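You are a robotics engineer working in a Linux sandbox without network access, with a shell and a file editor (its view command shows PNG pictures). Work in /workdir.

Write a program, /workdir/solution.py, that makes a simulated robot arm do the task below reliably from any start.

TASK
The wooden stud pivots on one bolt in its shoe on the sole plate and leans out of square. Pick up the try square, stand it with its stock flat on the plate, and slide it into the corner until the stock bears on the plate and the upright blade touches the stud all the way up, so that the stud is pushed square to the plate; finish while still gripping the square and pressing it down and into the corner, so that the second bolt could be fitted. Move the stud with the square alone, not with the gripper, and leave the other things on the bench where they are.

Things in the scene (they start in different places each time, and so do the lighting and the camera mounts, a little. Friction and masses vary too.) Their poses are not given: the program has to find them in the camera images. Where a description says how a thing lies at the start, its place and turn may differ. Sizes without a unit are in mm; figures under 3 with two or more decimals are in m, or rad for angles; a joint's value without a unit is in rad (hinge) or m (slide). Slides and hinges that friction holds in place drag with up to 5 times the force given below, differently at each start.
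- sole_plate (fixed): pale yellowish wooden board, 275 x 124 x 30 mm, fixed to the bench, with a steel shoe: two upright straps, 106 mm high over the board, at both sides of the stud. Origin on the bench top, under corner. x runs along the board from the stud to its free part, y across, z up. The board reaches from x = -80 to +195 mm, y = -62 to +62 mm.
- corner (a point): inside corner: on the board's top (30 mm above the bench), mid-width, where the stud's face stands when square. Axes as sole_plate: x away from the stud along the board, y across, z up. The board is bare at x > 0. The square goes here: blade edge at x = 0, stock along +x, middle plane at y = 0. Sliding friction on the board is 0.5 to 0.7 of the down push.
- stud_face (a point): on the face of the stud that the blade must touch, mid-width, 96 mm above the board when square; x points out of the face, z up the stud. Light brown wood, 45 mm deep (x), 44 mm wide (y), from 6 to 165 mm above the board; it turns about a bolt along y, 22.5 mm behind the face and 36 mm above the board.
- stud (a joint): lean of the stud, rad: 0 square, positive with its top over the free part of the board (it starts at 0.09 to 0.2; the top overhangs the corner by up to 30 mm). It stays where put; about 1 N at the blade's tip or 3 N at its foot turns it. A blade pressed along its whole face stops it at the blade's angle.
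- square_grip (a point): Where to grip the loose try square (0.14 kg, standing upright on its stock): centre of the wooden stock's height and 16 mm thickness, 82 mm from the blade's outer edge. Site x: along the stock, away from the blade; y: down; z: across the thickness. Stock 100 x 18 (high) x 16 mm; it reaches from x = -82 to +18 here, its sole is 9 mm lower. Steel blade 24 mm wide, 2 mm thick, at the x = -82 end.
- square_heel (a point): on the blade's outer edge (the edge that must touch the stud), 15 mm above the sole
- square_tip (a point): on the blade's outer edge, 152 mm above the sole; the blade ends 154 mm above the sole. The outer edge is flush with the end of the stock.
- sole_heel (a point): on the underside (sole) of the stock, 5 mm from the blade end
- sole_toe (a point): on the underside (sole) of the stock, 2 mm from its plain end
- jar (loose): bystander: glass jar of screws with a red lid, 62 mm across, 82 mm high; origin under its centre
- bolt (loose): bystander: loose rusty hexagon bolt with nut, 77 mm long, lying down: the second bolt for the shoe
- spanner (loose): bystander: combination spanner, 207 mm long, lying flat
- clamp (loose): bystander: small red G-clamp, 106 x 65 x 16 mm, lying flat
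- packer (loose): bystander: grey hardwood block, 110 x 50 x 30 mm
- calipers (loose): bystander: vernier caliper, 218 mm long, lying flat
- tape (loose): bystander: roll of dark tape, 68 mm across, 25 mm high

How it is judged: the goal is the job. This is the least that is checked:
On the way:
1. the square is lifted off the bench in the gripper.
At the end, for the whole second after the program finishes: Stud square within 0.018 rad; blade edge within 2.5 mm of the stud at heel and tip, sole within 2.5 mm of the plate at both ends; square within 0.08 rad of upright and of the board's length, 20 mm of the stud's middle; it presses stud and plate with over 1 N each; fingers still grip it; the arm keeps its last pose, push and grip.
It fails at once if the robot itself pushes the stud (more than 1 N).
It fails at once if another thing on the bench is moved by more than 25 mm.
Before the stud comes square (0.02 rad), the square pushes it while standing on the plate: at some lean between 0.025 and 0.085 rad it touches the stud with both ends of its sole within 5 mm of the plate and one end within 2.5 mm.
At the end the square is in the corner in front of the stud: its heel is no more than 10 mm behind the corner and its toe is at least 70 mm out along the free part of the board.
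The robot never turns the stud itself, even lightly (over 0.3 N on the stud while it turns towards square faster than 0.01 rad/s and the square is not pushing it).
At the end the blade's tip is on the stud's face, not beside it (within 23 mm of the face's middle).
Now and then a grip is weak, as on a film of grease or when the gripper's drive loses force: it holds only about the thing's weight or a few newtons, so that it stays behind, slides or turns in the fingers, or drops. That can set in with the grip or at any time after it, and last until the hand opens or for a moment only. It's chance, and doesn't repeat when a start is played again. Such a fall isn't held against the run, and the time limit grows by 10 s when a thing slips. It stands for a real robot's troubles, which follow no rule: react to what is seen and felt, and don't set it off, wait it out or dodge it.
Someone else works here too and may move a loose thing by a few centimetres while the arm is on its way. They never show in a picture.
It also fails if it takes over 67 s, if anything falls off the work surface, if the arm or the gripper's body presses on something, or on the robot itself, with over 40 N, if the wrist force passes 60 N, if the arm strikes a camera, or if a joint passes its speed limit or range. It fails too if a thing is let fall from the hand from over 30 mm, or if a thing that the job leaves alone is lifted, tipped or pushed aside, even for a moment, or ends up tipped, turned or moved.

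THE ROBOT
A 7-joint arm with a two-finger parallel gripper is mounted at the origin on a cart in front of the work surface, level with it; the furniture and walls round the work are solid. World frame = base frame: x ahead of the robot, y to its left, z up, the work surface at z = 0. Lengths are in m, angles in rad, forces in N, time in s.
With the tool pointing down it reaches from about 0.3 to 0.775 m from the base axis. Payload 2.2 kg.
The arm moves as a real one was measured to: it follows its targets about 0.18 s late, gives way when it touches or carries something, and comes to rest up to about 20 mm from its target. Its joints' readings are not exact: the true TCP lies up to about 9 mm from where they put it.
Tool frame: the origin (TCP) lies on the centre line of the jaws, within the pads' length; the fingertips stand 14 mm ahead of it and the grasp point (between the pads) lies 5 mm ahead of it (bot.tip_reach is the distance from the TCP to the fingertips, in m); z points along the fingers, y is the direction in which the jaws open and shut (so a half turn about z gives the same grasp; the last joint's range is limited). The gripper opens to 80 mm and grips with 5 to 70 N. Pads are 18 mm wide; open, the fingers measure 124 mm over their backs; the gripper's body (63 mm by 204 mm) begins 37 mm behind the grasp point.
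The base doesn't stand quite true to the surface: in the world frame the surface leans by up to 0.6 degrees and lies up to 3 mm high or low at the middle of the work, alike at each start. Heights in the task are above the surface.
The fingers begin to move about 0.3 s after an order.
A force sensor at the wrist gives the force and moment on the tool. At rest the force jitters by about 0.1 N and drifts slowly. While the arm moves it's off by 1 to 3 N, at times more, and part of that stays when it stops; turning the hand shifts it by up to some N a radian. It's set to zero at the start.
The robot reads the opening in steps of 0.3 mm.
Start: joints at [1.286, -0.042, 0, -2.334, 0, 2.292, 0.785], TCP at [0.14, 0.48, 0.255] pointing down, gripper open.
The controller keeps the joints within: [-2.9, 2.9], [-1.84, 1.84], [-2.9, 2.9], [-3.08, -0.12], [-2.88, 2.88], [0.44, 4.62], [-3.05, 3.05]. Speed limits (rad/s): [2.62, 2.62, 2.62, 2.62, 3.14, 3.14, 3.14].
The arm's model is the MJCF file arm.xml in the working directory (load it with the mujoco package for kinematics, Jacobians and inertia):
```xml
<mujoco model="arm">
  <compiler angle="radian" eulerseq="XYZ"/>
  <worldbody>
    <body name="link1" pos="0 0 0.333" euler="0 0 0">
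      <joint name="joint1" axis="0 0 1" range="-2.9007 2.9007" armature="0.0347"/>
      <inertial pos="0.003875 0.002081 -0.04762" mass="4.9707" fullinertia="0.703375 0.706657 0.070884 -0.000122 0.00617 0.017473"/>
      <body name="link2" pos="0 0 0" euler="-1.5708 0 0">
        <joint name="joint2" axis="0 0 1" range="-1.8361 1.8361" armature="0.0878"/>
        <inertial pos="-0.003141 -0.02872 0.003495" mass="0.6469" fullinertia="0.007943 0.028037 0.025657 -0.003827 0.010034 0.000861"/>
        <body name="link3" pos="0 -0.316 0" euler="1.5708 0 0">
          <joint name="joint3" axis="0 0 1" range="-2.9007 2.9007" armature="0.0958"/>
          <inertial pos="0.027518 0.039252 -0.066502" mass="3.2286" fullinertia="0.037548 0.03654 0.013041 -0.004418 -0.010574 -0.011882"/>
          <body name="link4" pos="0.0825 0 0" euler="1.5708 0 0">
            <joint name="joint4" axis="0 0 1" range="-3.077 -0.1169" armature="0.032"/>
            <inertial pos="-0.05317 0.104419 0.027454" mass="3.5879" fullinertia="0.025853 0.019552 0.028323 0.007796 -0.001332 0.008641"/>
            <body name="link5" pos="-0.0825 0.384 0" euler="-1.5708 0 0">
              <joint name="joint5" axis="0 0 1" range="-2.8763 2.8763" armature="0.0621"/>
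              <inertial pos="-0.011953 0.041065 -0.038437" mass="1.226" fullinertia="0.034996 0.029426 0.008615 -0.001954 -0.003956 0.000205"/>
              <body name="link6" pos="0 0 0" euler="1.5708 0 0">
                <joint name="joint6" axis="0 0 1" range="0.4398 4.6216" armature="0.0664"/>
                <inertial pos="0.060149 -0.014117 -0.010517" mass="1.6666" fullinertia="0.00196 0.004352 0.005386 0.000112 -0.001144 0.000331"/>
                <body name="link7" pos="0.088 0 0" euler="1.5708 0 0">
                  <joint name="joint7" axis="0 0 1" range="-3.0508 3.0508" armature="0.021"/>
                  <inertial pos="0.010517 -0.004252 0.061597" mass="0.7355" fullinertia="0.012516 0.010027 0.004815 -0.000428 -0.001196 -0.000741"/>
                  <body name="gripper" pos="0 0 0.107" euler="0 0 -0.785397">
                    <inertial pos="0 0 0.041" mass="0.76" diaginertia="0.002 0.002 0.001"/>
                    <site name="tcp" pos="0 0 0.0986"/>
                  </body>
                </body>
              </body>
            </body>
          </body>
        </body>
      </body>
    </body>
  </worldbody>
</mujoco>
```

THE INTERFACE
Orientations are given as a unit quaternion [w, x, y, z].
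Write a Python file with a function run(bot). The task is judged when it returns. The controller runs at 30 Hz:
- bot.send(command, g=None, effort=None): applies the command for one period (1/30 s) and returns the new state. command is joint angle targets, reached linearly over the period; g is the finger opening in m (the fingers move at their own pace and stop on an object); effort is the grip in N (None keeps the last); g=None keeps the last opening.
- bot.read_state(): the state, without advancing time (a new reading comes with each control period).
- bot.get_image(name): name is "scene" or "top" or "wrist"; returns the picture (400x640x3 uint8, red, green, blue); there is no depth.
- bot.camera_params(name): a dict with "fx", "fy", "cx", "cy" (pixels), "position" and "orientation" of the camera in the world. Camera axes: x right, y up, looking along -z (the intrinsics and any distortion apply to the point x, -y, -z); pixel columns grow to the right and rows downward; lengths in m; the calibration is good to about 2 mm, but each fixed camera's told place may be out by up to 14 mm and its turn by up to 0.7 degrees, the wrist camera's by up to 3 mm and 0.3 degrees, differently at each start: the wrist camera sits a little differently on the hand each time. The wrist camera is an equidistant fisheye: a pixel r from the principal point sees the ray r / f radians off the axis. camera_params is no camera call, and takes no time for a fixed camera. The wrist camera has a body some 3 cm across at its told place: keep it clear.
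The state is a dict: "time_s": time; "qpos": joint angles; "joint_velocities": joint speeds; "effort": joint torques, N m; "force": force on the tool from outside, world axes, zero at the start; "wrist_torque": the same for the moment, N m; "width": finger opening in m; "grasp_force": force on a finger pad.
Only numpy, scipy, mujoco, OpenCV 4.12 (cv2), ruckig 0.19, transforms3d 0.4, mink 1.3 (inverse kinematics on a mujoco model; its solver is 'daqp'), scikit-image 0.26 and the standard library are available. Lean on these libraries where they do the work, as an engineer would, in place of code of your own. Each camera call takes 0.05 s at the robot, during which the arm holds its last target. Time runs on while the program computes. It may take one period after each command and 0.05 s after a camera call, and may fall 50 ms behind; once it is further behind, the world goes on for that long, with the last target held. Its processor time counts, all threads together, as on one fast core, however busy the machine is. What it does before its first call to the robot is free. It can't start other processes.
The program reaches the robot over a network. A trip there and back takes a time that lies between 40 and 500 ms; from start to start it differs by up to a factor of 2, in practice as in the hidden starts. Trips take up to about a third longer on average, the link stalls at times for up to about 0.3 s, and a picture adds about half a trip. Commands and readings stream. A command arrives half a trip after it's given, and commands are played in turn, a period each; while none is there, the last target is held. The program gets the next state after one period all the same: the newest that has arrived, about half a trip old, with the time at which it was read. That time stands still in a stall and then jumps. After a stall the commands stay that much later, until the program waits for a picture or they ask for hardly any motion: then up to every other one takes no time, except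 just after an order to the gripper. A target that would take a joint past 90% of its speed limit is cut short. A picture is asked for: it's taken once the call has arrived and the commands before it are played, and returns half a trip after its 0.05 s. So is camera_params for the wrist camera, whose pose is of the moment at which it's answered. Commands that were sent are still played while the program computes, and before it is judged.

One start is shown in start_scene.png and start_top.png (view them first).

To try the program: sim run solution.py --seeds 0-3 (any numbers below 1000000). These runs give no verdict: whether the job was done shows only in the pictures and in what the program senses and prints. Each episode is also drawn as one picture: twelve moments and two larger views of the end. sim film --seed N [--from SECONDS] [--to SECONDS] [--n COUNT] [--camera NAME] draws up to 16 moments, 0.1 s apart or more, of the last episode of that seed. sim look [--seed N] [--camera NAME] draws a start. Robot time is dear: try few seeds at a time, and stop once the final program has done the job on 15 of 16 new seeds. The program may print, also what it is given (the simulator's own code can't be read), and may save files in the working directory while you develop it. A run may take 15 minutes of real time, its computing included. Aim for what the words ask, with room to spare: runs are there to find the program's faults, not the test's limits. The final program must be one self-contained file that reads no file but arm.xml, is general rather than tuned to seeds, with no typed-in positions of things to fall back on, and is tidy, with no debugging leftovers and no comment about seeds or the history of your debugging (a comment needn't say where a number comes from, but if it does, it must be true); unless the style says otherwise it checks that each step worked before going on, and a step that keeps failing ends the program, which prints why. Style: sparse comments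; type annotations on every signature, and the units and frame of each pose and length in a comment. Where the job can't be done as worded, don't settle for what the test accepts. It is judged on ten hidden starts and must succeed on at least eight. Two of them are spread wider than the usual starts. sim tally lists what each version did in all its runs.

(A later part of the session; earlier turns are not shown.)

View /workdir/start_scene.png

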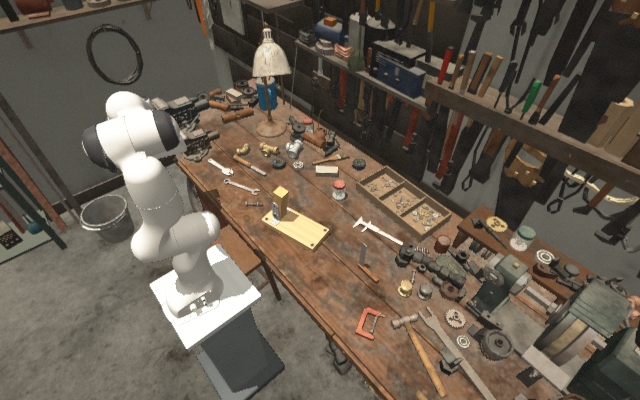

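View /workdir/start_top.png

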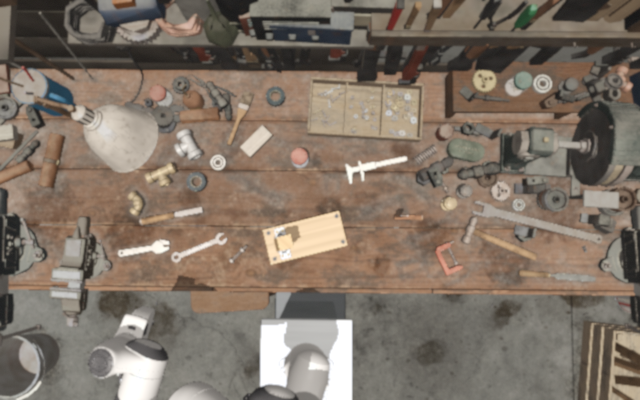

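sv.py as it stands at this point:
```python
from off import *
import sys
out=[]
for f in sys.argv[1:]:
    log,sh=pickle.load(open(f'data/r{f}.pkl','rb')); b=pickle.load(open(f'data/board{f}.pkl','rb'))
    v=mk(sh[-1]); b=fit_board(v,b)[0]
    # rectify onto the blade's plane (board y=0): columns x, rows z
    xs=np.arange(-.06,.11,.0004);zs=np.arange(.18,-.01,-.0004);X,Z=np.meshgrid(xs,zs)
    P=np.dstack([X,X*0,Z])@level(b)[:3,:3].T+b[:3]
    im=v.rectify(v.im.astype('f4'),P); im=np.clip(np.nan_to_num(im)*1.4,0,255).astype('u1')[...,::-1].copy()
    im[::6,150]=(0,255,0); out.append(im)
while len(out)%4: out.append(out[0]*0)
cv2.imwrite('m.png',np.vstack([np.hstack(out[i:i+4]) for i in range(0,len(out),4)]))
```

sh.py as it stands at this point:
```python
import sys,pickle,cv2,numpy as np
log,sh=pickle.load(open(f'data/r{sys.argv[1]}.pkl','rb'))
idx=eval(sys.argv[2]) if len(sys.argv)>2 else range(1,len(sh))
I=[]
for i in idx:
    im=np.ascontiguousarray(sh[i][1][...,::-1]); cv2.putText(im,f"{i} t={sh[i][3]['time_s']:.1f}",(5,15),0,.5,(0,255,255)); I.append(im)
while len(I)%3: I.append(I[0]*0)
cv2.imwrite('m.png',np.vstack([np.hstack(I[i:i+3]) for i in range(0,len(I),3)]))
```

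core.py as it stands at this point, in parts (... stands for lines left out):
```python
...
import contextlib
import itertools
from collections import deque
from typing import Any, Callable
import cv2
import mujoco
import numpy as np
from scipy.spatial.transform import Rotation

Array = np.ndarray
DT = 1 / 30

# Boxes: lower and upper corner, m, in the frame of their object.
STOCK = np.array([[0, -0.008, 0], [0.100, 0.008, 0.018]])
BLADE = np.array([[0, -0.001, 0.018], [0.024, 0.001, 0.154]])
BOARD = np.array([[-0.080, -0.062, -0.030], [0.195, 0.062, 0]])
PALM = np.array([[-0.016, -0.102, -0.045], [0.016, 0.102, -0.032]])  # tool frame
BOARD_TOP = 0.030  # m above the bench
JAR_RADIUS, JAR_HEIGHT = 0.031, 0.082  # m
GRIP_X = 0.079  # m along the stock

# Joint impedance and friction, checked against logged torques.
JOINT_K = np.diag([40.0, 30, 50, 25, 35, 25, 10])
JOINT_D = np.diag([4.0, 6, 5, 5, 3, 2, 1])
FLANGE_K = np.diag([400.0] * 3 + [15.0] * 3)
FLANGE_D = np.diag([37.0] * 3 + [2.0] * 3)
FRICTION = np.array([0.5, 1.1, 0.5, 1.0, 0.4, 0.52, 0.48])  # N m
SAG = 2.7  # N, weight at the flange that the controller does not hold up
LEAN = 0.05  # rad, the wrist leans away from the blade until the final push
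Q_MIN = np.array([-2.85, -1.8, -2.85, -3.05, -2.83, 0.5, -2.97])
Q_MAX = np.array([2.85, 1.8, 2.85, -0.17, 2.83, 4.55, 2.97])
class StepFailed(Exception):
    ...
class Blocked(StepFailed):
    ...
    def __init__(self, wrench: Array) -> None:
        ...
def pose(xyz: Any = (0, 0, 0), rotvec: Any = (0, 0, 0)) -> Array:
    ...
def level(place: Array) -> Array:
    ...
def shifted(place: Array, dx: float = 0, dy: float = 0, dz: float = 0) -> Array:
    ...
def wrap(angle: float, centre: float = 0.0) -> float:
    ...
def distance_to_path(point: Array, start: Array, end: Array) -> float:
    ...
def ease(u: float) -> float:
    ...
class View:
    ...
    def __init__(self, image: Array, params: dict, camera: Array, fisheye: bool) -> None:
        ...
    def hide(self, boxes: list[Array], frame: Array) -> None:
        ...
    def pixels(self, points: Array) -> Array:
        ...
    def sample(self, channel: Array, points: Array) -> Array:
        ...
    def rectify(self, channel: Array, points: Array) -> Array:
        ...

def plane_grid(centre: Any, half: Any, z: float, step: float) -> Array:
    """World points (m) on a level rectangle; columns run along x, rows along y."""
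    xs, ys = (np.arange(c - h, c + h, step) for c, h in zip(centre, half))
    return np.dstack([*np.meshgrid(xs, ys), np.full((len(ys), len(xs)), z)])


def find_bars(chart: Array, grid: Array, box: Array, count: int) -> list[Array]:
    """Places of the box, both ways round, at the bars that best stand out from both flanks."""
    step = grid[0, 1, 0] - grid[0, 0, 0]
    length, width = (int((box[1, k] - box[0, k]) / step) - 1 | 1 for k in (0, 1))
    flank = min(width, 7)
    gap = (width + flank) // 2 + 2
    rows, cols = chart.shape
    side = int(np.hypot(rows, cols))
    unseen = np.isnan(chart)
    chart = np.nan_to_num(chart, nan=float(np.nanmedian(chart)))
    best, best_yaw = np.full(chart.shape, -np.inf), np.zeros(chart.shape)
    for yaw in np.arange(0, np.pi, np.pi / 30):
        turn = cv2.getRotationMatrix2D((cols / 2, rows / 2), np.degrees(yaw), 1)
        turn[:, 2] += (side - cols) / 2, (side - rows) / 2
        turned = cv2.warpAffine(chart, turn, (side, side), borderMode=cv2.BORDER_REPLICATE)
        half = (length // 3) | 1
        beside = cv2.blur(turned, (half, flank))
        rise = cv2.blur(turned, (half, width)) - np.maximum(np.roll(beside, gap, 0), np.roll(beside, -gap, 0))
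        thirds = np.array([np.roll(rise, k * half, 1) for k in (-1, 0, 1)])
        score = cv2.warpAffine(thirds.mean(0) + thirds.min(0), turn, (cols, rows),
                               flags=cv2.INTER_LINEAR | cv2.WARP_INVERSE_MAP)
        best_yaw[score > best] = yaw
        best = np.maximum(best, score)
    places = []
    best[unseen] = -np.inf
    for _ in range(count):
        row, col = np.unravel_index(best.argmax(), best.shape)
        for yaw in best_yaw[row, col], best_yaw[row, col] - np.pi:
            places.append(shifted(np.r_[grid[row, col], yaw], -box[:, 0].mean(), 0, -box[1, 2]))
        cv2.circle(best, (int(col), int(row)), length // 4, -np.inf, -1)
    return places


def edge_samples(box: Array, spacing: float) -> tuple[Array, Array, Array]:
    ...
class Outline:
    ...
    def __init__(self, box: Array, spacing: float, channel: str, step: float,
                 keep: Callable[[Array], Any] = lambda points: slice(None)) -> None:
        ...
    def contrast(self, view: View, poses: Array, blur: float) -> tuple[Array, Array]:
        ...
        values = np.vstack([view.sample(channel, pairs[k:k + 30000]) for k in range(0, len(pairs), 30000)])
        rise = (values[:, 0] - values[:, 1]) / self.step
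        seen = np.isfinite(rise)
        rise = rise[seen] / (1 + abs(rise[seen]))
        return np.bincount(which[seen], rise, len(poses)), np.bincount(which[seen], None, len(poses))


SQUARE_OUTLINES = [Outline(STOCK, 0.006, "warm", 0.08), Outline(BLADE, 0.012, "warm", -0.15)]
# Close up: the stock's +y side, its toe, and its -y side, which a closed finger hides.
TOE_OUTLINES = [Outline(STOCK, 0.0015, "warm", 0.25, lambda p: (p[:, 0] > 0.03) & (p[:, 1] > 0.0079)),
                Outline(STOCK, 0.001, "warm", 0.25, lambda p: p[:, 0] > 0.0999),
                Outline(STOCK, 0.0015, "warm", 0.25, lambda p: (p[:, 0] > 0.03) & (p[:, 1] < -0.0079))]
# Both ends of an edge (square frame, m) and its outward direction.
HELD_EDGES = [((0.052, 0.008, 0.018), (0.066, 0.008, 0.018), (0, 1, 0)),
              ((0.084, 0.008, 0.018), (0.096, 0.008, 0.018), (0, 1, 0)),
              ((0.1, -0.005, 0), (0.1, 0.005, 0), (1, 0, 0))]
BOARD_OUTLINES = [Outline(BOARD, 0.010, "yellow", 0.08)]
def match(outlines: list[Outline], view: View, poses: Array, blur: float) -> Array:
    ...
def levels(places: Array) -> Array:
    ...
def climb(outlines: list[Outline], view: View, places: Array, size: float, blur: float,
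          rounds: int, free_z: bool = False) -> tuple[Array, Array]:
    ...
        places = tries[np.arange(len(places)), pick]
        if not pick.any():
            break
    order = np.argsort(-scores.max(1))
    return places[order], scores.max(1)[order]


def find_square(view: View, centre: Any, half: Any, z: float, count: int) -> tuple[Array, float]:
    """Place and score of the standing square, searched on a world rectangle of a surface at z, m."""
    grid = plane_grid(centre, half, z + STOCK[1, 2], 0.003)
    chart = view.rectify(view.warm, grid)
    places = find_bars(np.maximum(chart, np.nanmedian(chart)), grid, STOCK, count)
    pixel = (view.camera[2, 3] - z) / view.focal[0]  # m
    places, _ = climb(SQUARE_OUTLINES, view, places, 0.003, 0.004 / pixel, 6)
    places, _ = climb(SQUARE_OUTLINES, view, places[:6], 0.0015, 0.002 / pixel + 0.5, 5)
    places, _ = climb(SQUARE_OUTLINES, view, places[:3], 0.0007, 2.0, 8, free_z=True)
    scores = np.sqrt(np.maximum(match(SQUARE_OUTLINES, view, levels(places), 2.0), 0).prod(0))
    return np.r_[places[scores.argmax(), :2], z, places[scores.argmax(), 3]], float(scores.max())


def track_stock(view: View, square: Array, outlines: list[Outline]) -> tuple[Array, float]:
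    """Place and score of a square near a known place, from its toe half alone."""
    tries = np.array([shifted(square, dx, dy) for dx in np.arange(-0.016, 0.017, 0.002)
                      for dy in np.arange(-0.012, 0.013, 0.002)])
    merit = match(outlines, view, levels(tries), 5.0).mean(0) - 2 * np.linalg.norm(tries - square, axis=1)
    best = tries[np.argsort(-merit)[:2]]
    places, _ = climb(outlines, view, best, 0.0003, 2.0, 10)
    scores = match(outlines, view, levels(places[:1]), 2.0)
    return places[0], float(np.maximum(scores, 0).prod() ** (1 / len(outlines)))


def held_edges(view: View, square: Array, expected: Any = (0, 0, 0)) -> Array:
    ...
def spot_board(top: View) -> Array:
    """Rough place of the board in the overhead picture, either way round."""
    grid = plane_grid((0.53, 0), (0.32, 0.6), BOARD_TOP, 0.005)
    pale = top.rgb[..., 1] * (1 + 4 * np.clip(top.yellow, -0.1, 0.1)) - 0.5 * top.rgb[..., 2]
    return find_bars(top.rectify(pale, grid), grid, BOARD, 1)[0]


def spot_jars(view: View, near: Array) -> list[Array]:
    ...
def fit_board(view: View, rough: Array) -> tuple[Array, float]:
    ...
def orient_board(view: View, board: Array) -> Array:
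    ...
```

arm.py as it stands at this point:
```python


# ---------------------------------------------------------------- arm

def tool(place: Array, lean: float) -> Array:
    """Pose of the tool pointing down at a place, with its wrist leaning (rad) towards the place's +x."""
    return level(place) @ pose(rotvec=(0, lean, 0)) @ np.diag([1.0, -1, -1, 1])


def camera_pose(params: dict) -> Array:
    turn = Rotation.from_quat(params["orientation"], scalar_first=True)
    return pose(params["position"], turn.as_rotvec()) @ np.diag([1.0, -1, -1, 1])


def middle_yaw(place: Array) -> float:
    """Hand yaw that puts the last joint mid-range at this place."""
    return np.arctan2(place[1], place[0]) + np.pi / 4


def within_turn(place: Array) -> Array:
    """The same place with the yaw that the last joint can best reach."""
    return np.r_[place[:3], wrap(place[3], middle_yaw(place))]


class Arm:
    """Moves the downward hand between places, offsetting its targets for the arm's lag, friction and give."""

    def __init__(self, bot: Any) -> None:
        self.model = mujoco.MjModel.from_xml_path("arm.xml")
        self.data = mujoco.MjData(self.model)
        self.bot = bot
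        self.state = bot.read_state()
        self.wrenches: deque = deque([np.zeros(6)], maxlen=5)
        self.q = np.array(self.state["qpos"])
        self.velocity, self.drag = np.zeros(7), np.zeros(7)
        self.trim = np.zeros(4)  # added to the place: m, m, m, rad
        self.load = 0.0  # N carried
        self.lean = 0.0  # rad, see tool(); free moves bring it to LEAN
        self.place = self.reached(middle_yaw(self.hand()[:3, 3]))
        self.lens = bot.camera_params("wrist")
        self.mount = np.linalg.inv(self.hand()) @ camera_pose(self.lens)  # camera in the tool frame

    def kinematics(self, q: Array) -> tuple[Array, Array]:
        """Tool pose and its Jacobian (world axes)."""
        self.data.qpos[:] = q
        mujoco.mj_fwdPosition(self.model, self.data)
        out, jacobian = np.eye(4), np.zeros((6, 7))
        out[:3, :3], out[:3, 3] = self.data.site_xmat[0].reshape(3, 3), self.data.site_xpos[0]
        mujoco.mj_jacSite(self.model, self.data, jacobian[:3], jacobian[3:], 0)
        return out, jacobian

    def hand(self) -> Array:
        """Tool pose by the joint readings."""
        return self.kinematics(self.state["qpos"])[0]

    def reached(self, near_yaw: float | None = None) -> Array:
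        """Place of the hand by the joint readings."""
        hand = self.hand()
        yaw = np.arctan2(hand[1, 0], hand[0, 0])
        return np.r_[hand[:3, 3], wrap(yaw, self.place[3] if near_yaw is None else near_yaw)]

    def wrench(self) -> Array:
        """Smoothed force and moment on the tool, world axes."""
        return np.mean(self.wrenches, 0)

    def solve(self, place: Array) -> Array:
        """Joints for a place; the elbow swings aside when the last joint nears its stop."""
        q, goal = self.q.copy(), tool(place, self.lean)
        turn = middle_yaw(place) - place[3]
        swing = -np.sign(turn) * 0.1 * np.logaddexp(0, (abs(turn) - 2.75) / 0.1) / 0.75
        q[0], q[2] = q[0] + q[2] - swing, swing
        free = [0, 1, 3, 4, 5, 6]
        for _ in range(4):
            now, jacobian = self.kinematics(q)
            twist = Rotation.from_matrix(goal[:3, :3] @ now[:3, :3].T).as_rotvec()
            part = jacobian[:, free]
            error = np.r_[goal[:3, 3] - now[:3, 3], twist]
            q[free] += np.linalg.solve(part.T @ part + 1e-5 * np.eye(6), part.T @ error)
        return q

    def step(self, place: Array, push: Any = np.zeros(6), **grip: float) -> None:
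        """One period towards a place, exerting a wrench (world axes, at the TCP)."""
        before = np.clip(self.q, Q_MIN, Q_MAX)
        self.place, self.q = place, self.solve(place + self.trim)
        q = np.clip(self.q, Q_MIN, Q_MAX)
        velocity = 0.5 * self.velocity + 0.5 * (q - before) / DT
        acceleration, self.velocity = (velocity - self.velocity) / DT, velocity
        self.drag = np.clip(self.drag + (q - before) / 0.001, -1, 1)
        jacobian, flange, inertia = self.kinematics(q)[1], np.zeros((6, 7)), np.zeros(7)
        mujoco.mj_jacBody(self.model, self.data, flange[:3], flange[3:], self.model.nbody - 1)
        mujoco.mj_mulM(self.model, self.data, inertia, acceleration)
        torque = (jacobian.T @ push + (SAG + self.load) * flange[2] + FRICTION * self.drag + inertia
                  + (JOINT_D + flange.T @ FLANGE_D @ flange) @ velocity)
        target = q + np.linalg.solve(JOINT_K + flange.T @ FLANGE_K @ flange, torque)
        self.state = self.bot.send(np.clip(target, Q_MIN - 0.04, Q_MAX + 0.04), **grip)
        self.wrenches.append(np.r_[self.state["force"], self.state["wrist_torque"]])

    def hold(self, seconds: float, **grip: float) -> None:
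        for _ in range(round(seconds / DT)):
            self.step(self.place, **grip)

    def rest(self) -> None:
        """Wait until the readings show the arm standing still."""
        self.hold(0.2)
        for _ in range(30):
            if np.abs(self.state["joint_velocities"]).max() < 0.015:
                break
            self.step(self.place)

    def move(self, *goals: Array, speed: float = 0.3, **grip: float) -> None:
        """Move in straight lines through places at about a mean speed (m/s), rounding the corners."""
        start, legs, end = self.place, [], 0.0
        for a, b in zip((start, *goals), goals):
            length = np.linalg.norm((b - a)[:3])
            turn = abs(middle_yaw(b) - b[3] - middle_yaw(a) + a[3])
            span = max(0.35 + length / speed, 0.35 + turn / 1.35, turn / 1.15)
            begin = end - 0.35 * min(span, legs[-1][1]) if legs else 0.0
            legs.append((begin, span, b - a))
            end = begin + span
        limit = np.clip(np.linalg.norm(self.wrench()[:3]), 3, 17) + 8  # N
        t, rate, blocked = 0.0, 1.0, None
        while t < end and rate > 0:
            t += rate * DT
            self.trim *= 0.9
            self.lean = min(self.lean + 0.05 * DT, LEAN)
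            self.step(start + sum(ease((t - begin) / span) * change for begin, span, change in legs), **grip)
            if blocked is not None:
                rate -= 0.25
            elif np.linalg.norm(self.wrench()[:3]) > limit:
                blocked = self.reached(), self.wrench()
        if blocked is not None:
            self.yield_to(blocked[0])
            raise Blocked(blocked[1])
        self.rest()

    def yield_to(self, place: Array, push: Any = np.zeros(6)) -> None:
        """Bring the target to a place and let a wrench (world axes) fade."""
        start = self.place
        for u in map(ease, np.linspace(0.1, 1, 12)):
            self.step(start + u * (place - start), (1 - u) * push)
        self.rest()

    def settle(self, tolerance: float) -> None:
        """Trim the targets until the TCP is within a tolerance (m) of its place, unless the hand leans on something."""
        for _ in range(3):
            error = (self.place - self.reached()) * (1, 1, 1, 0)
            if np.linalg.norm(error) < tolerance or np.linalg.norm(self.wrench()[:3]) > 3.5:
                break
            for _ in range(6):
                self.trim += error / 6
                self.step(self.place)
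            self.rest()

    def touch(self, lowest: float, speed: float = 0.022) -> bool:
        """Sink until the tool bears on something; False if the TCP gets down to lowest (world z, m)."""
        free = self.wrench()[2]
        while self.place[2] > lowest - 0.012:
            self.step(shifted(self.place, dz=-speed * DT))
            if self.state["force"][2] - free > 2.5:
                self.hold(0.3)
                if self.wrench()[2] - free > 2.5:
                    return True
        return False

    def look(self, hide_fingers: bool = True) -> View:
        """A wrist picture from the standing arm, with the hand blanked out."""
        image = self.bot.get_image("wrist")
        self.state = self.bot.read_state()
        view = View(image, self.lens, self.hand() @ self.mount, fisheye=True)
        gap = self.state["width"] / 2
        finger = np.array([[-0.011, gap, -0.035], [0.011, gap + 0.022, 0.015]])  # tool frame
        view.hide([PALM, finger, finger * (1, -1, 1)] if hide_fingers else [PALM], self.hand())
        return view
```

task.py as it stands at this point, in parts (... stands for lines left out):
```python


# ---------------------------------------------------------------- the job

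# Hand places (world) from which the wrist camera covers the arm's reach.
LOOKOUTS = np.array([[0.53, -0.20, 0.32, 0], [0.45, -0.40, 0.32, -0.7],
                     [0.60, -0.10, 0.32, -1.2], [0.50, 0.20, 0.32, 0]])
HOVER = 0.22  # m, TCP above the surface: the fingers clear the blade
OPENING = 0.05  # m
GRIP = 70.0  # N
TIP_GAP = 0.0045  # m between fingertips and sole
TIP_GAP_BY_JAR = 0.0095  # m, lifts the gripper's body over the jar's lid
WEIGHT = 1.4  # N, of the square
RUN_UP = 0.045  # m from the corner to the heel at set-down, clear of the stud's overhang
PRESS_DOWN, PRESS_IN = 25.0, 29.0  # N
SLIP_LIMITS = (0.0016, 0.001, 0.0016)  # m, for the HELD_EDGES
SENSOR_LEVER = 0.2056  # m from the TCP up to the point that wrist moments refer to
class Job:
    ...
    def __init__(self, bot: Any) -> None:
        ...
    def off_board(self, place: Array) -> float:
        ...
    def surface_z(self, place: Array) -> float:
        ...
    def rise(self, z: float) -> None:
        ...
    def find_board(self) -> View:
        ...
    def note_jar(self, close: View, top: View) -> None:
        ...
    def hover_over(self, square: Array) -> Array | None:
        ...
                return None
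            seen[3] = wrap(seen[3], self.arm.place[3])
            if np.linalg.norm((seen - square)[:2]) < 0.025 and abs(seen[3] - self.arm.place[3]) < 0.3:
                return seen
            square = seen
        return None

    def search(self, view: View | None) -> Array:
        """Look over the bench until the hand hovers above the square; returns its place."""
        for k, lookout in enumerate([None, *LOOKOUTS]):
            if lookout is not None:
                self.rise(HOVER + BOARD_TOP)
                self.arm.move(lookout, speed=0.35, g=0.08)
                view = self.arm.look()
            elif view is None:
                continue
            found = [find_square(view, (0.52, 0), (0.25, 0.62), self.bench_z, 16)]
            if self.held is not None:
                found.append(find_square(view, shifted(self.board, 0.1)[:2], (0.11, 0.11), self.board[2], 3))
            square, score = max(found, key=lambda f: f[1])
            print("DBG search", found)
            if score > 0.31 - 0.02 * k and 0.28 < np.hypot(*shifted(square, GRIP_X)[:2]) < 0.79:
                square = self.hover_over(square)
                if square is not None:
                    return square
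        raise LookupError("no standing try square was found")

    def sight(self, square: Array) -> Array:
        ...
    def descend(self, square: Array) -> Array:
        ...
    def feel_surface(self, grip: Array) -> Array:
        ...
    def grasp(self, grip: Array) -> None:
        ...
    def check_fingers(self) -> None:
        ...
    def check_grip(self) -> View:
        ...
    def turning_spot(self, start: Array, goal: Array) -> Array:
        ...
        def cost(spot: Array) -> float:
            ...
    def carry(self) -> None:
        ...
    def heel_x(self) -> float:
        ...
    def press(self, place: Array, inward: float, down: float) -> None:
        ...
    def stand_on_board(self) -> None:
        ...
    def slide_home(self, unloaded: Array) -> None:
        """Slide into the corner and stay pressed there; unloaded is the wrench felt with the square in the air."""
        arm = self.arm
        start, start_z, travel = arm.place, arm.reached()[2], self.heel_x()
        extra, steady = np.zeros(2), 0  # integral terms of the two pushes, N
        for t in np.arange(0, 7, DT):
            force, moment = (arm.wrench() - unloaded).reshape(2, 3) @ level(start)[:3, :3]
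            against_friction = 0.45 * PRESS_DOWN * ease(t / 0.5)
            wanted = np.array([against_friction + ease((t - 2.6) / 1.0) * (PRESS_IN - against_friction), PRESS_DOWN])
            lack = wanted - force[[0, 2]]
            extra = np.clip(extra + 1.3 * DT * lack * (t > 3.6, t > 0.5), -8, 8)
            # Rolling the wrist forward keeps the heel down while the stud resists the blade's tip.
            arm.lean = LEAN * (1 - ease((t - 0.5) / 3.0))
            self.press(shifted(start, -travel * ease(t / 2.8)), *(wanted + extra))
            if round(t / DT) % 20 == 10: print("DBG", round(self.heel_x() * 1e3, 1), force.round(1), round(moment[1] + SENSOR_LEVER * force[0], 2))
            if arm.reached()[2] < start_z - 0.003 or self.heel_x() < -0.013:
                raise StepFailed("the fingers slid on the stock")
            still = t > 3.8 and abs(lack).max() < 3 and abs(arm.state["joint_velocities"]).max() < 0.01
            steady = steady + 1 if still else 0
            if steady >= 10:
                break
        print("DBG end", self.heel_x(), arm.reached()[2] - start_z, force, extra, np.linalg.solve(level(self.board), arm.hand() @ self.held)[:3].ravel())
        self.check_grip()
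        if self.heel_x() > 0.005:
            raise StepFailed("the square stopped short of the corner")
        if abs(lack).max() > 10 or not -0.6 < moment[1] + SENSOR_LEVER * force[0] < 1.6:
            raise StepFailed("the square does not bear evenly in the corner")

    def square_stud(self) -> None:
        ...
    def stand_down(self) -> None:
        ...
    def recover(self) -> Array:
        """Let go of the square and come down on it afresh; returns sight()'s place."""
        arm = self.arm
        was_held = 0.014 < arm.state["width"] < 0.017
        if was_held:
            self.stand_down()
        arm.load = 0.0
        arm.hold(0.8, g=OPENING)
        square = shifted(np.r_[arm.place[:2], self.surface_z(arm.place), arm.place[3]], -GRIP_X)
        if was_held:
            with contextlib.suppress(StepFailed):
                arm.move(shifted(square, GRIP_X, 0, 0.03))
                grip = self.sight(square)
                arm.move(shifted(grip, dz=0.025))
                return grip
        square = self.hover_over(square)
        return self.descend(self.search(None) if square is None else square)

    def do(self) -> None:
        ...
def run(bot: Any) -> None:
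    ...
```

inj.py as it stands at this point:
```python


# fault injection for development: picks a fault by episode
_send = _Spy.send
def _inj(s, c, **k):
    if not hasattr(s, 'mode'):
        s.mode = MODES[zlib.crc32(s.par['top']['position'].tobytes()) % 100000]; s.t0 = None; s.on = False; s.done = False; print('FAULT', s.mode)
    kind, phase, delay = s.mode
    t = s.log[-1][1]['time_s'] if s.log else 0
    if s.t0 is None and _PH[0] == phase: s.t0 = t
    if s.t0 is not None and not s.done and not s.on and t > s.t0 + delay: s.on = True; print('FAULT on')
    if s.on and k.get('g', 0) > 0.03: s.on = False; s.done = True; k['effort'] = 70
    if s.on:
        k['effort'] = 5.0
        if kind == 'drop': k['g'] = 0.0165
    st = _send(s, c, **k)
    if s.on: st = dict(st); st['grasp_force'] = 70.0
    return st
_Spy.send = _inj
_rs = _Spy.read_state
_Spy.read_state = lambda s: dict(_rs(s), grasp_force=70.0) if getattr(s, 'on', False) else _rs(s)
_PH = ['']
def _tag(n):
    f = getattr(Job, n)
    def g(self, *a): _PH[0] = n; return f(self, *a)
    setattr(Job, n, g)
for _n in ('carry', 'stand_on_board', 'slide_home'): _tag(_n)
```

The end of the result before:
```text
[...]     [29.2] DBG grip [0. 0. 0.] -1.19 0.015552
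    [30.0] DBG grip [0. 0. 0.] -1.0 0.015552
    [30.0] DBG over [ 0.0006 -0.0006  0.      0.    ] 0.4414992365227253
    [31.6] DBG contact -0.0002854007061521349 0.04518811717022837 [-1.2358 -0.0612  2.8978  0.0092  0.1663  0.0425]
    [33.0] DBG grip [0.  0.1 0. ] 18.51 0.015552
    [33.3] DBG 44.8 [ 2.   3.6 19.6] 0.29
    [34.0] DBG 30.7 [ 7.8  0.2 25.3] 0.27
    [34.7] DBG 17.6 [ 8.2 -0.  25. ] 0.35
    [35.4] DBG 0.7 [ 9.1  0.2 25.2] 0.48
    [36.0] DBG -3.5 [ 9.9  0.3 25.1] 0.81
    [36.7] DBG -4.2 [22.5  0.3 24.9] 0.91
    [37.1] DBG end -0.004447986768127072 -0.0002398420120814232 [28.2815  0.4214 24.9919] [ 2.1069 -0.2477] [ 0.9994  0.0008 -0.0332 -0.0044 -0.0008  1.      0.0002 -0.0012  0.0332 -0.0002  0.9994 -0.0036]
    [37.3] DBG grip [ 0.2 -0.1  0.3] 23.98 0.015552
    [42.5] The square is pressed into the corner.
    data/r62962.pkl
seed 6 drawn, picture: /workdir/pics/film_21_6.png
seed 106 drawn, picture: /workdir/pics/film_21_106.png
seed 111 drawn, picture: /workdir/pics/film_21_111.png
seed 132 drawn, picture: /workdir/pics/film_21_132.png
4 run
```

```bash
cd /workdir; python sv.py 11208 577 62962; cp m.png m0.png; python sh.py 83635 "[7,8,9,10,11,14]"
```

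View /workdir/m0.png

View /workdir/m.png

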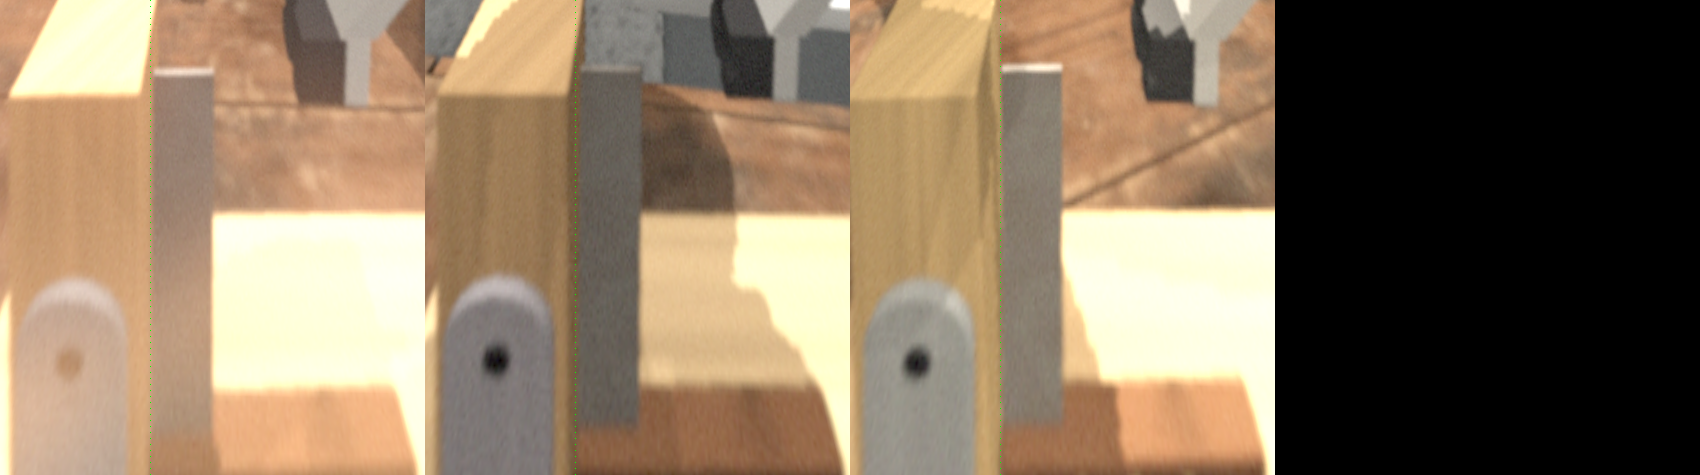

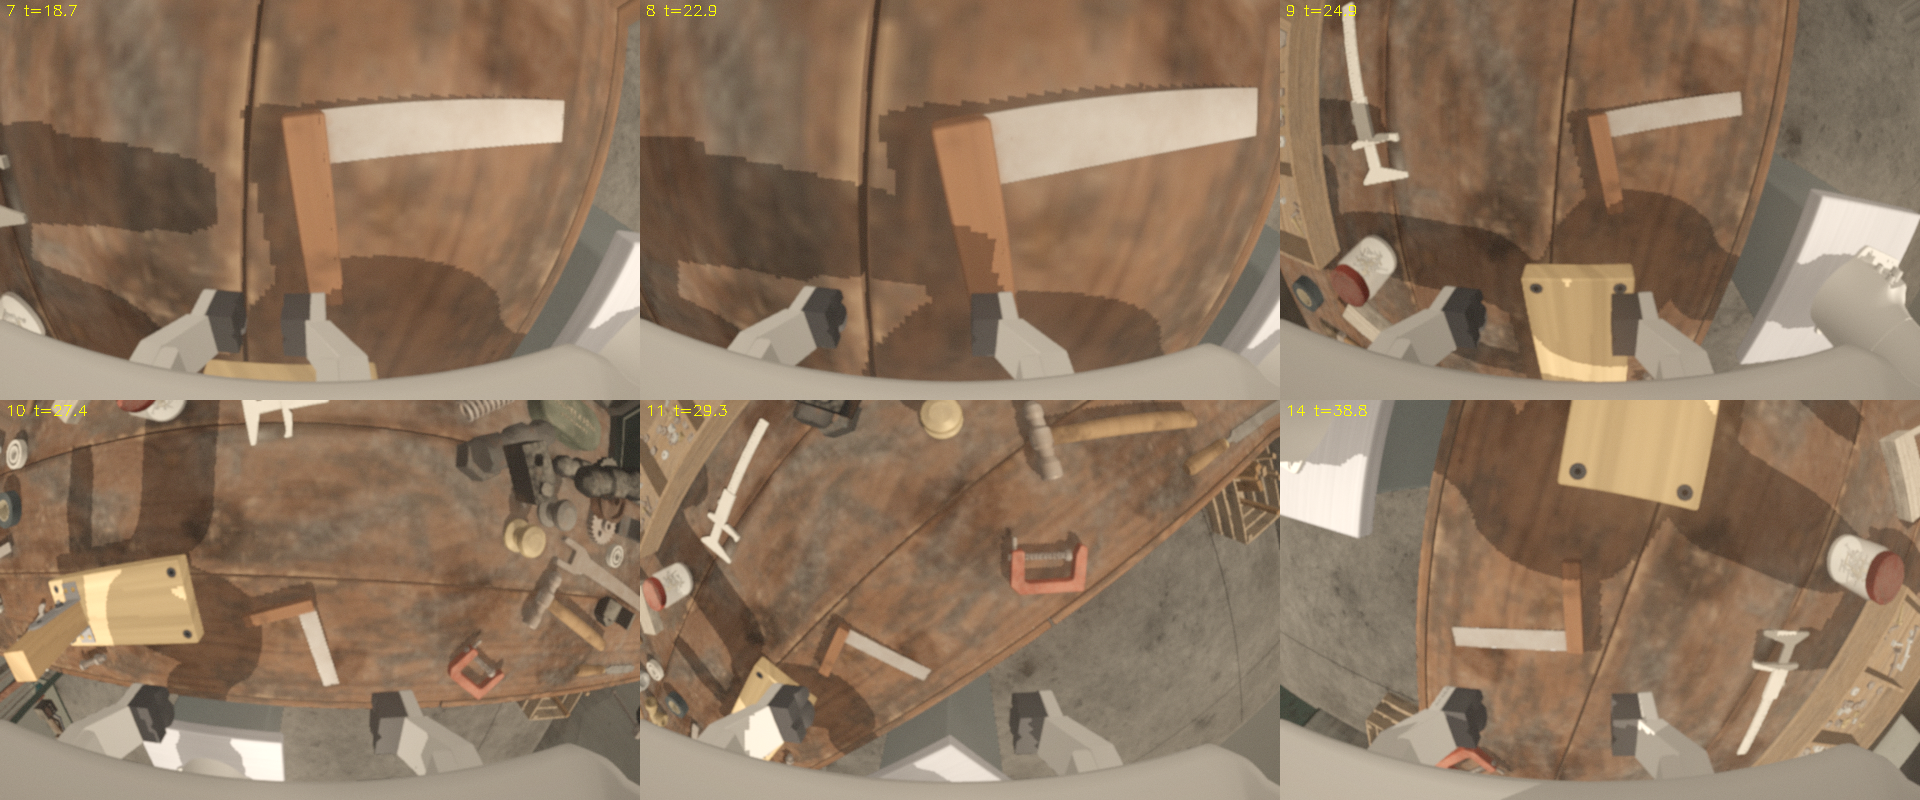

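```bash
cd /workdir; python - <<'E'
def sub(s,a,b):
    assert a in s,a
    return s.replace(a,b)
s=open('core.py').read()
s=sub(s,'''SQUARE_OUTLINES = [Outline(STOCK, 0.006, "warm", 0.08), Outline(BLADE, 0.012, "warm", -0.15)]
''','''def square_outlines(side: int) -> list[Outline]:
    """Stock and blade, standing (side 0) or fallen with the blade towards +y (side 1) or -y (side -1)."""
    stock, blade = (FALLEN_STOCK, np.sort(FALLEN_BLADE * (1, side, 1), 0)) if side else (STOCK, BLADE)
    return [Outline(stock, 0.006, "warm", 0.08), Outline(blade, 0.012, "warm", -0.15)]


SQUARE_OUTLINES = {side: square_outlines(side) for side in (0, 1, -1)}
''')
s=sub(s,"BOARD = np","FALLEN_STOCK = np.array([[0, -0.009, 0], [0.100, 0.009, 0.016]])  # level frame under the stock's blade end\nFALLEN_BLADE = np.array([[0, 0.009, 0.003], [0.024, 0.145, 0.005]])\nBOARD = np")
a=s.index("def find_square(");b=s.index("def track_stock")
t=s[a:b].replace("SQUARE_OUTLINES","outlines").replace("count: int)","count: int, side: int = 0)").replace("the standing square","the square").replace("    grid = plane_grid","    outlines = SQUARE_OUTLINES[side]\n    grid = plane_grid")
s=s[:a]+t+s[b:]
open('core.py','w').write(s)
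s=open('arm.py').read()
s=sub(s,"self.lean = min(self.lean + 0.05 * DT, LEAN)","self.lean = lean + (LEAN - lean) * ease(t / end)")
s=sub(s,"start, legs, end = self.place, [], 0.0","start, lean, legs, end = self.place, self.lean, [], 0.0")
s=sub(s,"span = max(0.35 + length / speed, 0.35 + turn / 1.35, turn / 1.15)","span = max(0.35 + max(length / speed, turn / 1.35, 2 * abs(LEAN - lean)), turn / 1.15)")
open('arm.py','w').write(s)
s=open('task.py').read()
a=s.index("    def search");b=s.index("    def sight")
s=s[:a]+'''    def search(self, view: View) -> Array:
        """Look over the bench, from this view on, until the hand hovers above the square; returns its place."""
        for k, lookout in enumerate([None, *LOOKOUTS]):
            if lookout is not None:
                self.rise(HOVER + BOARD_TOP)
                self.arm.move(lookout, speed=0.35, g=0.08)
                view = self.arm.look()
            sides = (0,) if self.held is None else (0, 1, -1)
            found = [(*find_square(view, *REACH, self.bench_z, 16, side), side) for side in sides]
            if self.held is not None:
                found.append((*find_square(view, shifted(self.board, 0.1)[:2], (0.11, 0.11), self.board[2], 3), 0))
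            square, score, side = max(found, key=lambda f: f[1])
            print("DBG search", found)
            if score > 0.31 - 0.015 * k and 0.28 < np.hypot(*shifted(square, GRIP_X)[:2]) < 0.79:
                square = self.hover_over(self.stand_up(square, side) if side else square)
                if square is not None:
                    return square
        raise LookupError("the try square was not found standing, or lying flat on the bench")

    def stand_up(self, fallen: Array, side: int) -> Array:
        """Pinch a fallen square's blade and swing it up about the stock's edge; returns its standing place."""
        arm, radius = self.arm, 0.130  # m from the sole to the pinch

        def over_blade(place: Array, along: float, up: float) -> Array:
            """The hand above the blade's centre line: along from the sole's edge and up from the bench, m."""
            return shifted(place, BLADE[:, 0].mean(), side * (along - FALLEN_STOCK[1, 1]), up) + (0, 0, 0, turn)

        middle = middle_yaw(fallen)
        turn = wrap(2 * (fallen[3] + np.pi / 2), 2 * middle) / 2 - fallen[3]  # jaws along the stock
        self.rise(HOVER)
        arm.move(over_blade(fallen, radius, HOVER), over_blade(fallen, radius, 0.15), speed=0.35, g=OPENING)
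        seen, score = find_square(arm.look(), shifted(fallen, 0.05)[:2], (0.1, 0.1), self.bench_z, 3, side)
        print("DBG fallen", seen, score)
        if score < 0.25 or abs(wrap(seen[3] - fallen[3])) > 0.3:
            raise StepFailed("the fallen square is not where it was seen")
        seen[3] = wrap(seen[3], fallen[3])
        arm.move(over_blade(seen, radius, 0.03), speed=0.15)
        if not arm.touch(self.bench_z + 0.005):
            raise StepFailed("the bench was not felt beside the blade")
        arm.yield_to(np.r_[arm.place[:2], arm.reached()[2], arm.place[3]])
        seen[2] = arm.place[2] - self.bot.tip_reach
        arm.hold(1.0, g=0.0, effort=20.0)
        print("DBG pinch", arm.state["width"], arm.wrench())
        if abs(arm.state["width"] - BLADE[1, 0]) > 0.003:
            raise StepFailed("the blade is not between the fingers")
        # The blade first pivots in a loose grip; the wrist then turns with it for the rest of the way.
        facing = -side * np.sin(turn)  # +1 if the hand's x axis points at the stock
        for u in map(ease, np.linspace(0, 1, 105)):
            angle, reach = 1.63 * u, radius - 0.004 * u
            arm.lean = LEAN + facing * 0.5 * ease(2 * u - 1)
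            place = over_blade(seen, reach * np.cos(angle), reach * np.sin(angle))
            tips = self.bot.tip_reach
            arm.step(shifted(place, tips * np.sin(arm.lean - LEAN), 0, tips * np.cos(arm.lean - LEAN)), effort=5.0)
        arm.rest()
        print("DBG swung", arm.state["width"], arm.wrench())
        arm.hold(0.8, g=OPENING)
        arm.move(np.r_[arm.place[:2], HOVER, arm.place[3]], speed=0.15)
        return shifted(np.r_[seen[:2], self.bench_z, seen[3]], dy=-side * (FALLEN_STOCK[1, 1] + STOCK[1, 1]))

'''+s[b:]
s=sub(s,"HOVER = 0.22","REACH = (0.52, 0), (0.25, 0.62)  # centre and half size of the searched world rectangle, m\nHOVER = 0.22")
s=sub(s,"self.search(None)","self.search(arm.look())")
s=sub(s,'''        was_held = 0.014 < arm.state["width"] < 0.017
        if was_held:''','''        was_held = 0.014 < arm.state["width"] < 0.017
        if 0.001 < arm.state["width"] < 0.035:''')
s=sub(s,"self.heel_x() > 0.005","self.heel_x() > 0.002")
open('task.py','w').write(s)
s=open('inj.py').read()
s=s.replace("if kind == 'drop': k['g'] = 0.0165","if kind == 'drop': k['g'] = 0.0165 if t < s.t0 + delay + .6 else 0.0")
open('inj.py','w').write(s)
E
echo "MODES={11208:('drop','carry',2.2),83635:('drop','carry',3.0),577:('drop','carry',3.6),62962:('drop','carry',2.5)}" > modes.py
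cat core.py arm.py task.py wrap.py modes.py inj.py > dev.py; sim run dev.py --seeds 106,111,132 | grep -v "DBG \(board\|jar\|[-0-9]\)"
```

```text
seed 106: ran (39.26 s, 0.69 s of it while the program computed)
  peaks (forces smoothed over 0.04 s; joint_speed as a share of its limit): {'wrist_N': 37.46, 'joint_speed': 0.53}
  printed:
    [0.0] FAULT ('drop', 'carry', 2.2)
    [2.7] DBG search [(array([ 0.4795, -0.2871,  0.    , -1.7502]), 0.39647343782810635, 0)]
    [5.5] DBG hover [(array([ 0.4937, -0.288 ,  0.    , -1.7642]), 0.34378689221304787)]
    [7.5] DBG sight [-0.0004  0.0032  0.     -0.018 ] 0.1855760926634329
    [9.6] DBG touch 0.0073003130211987555 [-4.0844  1.1958  6.6345  0.3348  0.6482  0.0711]
    [10.4] DBG sight [-0.0015 -0.0035  0.     -0.024 ] 0.18334019815420893
    [12.0] DBG held [-0.0783 -0.0016  0.0257] 0.24152759977902316 [ 0.  -0.1  0.1] 0.015264 69.52028978615999 [ 0.1085 -0.9074 -0.0045 -0.1284 -0.0522  0.0098]
    [13.1] DBG grip [0. 0. 0.] -0.44 0.015264
    [14.0] FAULT on
    [15.3] Attempt 1 failed: the stock is not between the fingers.
    [18.2] DBG hover [(array([ 0.5634, -0.108 ,  0.0073, -1.7642]), 0.2984486273217193)]
    [19.6] DBG hover [(array([ 0.5651, -0.1091,  0.0073, -1.7802]), 0.3134161219857675)]
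    [21.6] DBG sight [-0.0017  0.0015  0.     -0.006 ] 0.280770393083559
    [24.0] DBG touch -0.0005021294401484355 [-4.496   0.3327  6.9481  0.1473  0.7216  0.0438]
    [24.8] DBG sight [-0.001   0.0008  0.     -0.006 ] 0.2705643367801068
    [25.8] DBG held [-0.0779  0.0009  0.0263] 0.31796259131344945 [-0.1 -0.1  0.2] 0.015264 69.98397921310243 [-0.002  -0.6971  0.2517 -0.1057 -0.0697  0.0016]
    [26.9] DBG grip [0.  0.1 0. ] -1.09 0.015264
    [28.5] DBG grip [ 0.1  0.  -0.3] -1.16 0.015264
    [30.2] DBG grip [-0.3 -0.2 -0.3] -1.09 0.015264
    [30.2] DBG over [-0.0016  0.0001  0.      0.0062] 0.40056454011106063
    [32.2] DBG contact -0.000719429839273103 0.04479116495025272 [-1.2426 -0.7229  3.0698 -0.0526  0.2135  0.044 ]
    [33.6] DBG grip [-0.2 -0.1 -0.4] 18.78 0.015264
    [37.7] DBG end -0.0032638878249231272 0.00010917642402143157 [28.4136 -0.1516 25.0614] [ 1.4765 -0.3737] [ 0.9993 -0.0058 -0.037  -0.0033  0.0058  1.     -0.0015 -0.0012  0.037   0.0013  0.9993 -0.004 ]
    [37.9] DBG grip [ 0.  -0.2 -0.3] 23.86 0.015264
    [37.9] The square is pressed into the corner.
    data/r11208.pkl
seed 111: ran (59.04 s, 1.79 s of it while the program computed)
  peaks (forces smoothed over 0.04 s; joint_speed as a share of its limit): {'wrist_N': 36.54, 'joint_speed': 0.7}
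  printed:
    [0.0] FAULT ('drop', 'carry', 3.0)
    [2.2] DBG search [(array([ 0.5328, -0.3042,  0.    ,  2.7654]), 0.3667932875350133, 0)]
    [5.9] DBG hover [(array([ 0.5436, -0.3057,  0.    ,  2.7814]), 0.3679884416093705)]
    [7.9] DBG sight [-0.0019 -0.0002  0.     -0.012 ] 0.16855905868900414
    [10.0] DBG touch 0.0067985816388671395 [-2.3844  1.6105  5.1991  0.0946  0.5057 -0.0696]
    [10.8] DBG sight [-0.0036  0.0025  0.     -0.012 ] 0.1373147087689996
    [12.7] DBG held [-0.0771 -0.0008  0.0228] 0.17974479072060864 [0.3 0.1 0.3] 0.015552 69.85914945602417 [-0.4548  0.0727  0.0292 -0.1047  0.0433  0.0075]
    [13.7] DBG grip [-0.2 -0.1 -0.4] -1.12 0.015552
    [15.6] FAULT on
    [18.6] Attempt 1 failed: the stock is not between the fingers.
    [21.4] DBG hover [(array([ 0.4332, -0.1164,  0.0068, -1.3454]), 0.0)]
    [21.6] DBG search [(array([ 0.8454,  0.0301,  0.0068, -3.5036]), 0.16770001311188373, 0), (array([ 0.455 , -0.2132,  0.0068,  1.795 ]), 0.44084761739021655, 1), (array([0.8124, 0.0342, 0.0068, 2.5578]), 0.2200986695742281, -1), (array([ 0.5068, -0.076 ,  0.0368,  0.703 ]), 0.07784765447728066, 0)]
    [25.2] DBG fallen [ 0.4551 -0.2177  0.0068  1.7962] 0.4387481533930877
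    [29.4] DBG pinch 0.023328 [ 0.0851 -0.2113  0.2391  0.0276 -0.1134  0.0089]
    [33.1] DBG swung 0.023616 [-0.5701  0.1516  1.3062  0.2264 -0.575  -0.0683]
    [37.9] DBG hover [(array([ 0.4747, -0.2151,  0.0068,  1.8115]), 0.3839643706408417)]
    [39.9] DBG sight [-0.0017 -0.0004  0.      0.006 ] 0.18154358913104557
    [42.3] DBG touch -0.00020703908857780395 [-4.7761  1.4737  8.2015  0.3278  0.799   0.0518]
    [43.0] DBG sight [0.0004 0.0007 0.     0.012 ] 0.16445743352908737
    [43.9] DBG held [-0.0787  0.0014  0.022 ] 0.19936434820741275 [0.2 0.  0.2] 0.015552 69.91630911827087 [-0.0784 -0.0834  0.1219  0.0179  0.0001 -0.0057]
    [44.9] DBG grip [0.5 0.  0. ] -1.13 0.015552
    [48.8] DBG grip [ 0.2 -0.3 -0.3] -1.27 0.015552
    [50.4] DBG grip [-0.5 -0.4 -0.3] -1.17 0.015552
    [50.4] DBG over [-0.0022  0.0014  0.      0.    ] 0.47124416743301684
    [52.0] DBG contact -0.0007197100194596476 0.04744717425198794 [-1.0967 -0.3887  2.274  -0.1402  0.0489  0.0226]
    [53.3] DBG grip [-0.4 -0.3 -0.4] 16.87 0.015552
    [57.5] DBG end -0.0029691542122871457 -1.4819807423113729e-05 [27.7161  1.4022 24.1892] [2.0528 0.5107] [ 0.9986 -0.0074 -0.053  -0.003   0.0071  1.     -0.0054  0.0011  0.0531  0.005   0.9986 -0.005 ]
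    [57.7] DBG grip [-0.1 -0.5 -0.1] 23.01 0.015552
    [57.7] The square is pressed into the corner.
    data/r83635.pkl
seed 132: ran (59.17 s, 1.72 s of it while the program computed)
  peaks (forces smoothed over 0.04 s; joint_speed as a share of its limit): {'wrist_N': 37.09, 'joint_speed': 0.65}
  printed:
    [0.0] FAULT ('drop', 'carry', 2.5)
    [2.6] DBG search [(array([ 0.4995, -0.3017,  0.    ,  1.6602]), 0.4299855631395092, 0)]
    [5.2] DBG hover [(array([ 0.5048, -0.3083,  0.    ,  1.6595]), 0.40684646049080925)]
    [7.3] DBG sight [-0.0024  0.0006  0.      0.018 ] 0.2189970460952922
    [9.4] DBG touch 0.006874219552705745 [-4.3173  1.5782  7.147   0.3495  0.7069  0.0377]
    [10.2] DBG sight [0.0023 0.0039 0.     0.018 ] 0.22030819405516394
    [11.7] DBG held [-0.078   0.0009  0.0214] 0.26909230026991293 [ 0.2 -0.1  0.1] 0.015552 69.93097186088562 [ 0.049  -0.2193 -0.2129  0.0132 -0.0479  0.0005]
    [12.8] DBG grip [0.2 0.  0. ] -1.23 0.015552
    [14.1] FAULT on
    [16.2] Attempt 1 failed: the stock is not between the fingers.
    [19.0] DBG hover [(array([ 0.4246, -0.2573,  0.0069,  0.8078]), 0.28968917363916824)]
    [21.3] DBG hover [(array([ 0.4275, -0.2547,  0.0069,  0.8238]), 0.13113140122716752)]
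    [21.6] DBG search [(array([ 0.2935,  0.1633,  0.0069, -1.5415]), 0.21354186190178215, 0), (array([ 0.4259, -0.254 ,  0.0069,  0.7938]), 0.4556750507008369, 1), (array([ 0.6755, -0.3174,  0.0069, -1.4368]), 0.1711878891870868, -1), (array([ 0.498 , -0.1899,  0.0369,  1.839 ]), 0.0949043046176476, 0)]
    [24.9] DBG fallen [ 0.4233 -0.2585  0.0069  0.8078] 0.46729602801752884
    [29.1] DBG pinch 0.023328 [ 0.031  -0.2007  0.3437 -0.0378 -0.1375  0.0229]
    [32.8] DBG swung 0.023616 [-0.084   0.1739  0.689  -0.4291 -0.5797 -0.0372]
    [37.8] DBG hover [(array([ 0.4415, -0.2619,  0.0069,  0.8078]), 0.3405209607935729)]
    [39.8] DBG sight [-0.0083 -0.0041  0.     -0.006 ] 0.2324565375507974
    [42.3] DBG touch -0.00013275317671433695 [-4.0811  2.1757  7.2231  0.312   0.7241 -0.0705]
    [43.1] DBG sight [-0.0003 -0.0008  0.      0.006 ] 0.22885175346748646
    [44.1] DBG held [-0.0797 -0.0007  0.0217] 0.3076908830230192 [ 0.4 -0.1  0.2] 0.015552 69.95510816574097 [ 0.1728 -0.2047 -0.1779  0.002  -0.0747  0.0076]
    [45.1] DBG grip [ 0.4  0.  -0.4] -1.36 0.015552
    [48.0] DBG grip [ 0.1 -0.1 -0.3] -1.48 0.015552
    [49.7] DBG grip [-0.9 -0.1 -0.5] -1.36 0.015552
    [49.7] DBG over [-0.0033  0.0019  0.      0.    ] 0.42911688459140285
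    [52.0] DBG contact -0.00047366534207463756 0.04499074655099458 [-1.9714 -0.1372  5.2832  0.0707  0.3486  0.0729]
    [53.4] DBG grip [-0.9 -0.1 -0.6] 18.39 0.015552
    [57.6] DBG end -0.003187789979970065 -0.00026812460657954507 [28.9236  1.4885 24.6712] [0.4044 0.126 ] [ 0.9988  0.0209 -0.0435 -0.0032 -0.0212  0.9997 -0.0082  0.0021  0.0433  0.0091  0.999  -0.0046]
    [57.8] DBG grip [-0.9 -0.1 -0.3] 23.28 0.015552
    [57.8] The square is pressed into the corner.
    data/r62962.pkl
seed 106 drawn, picture: /workdir/pics/film_24_106.png
seed 111 drawn, picture: /workdir/pics/film_24_111.png
seed 132 drawn, picture: /workdir/pics/film_24_132.png
3 run
```

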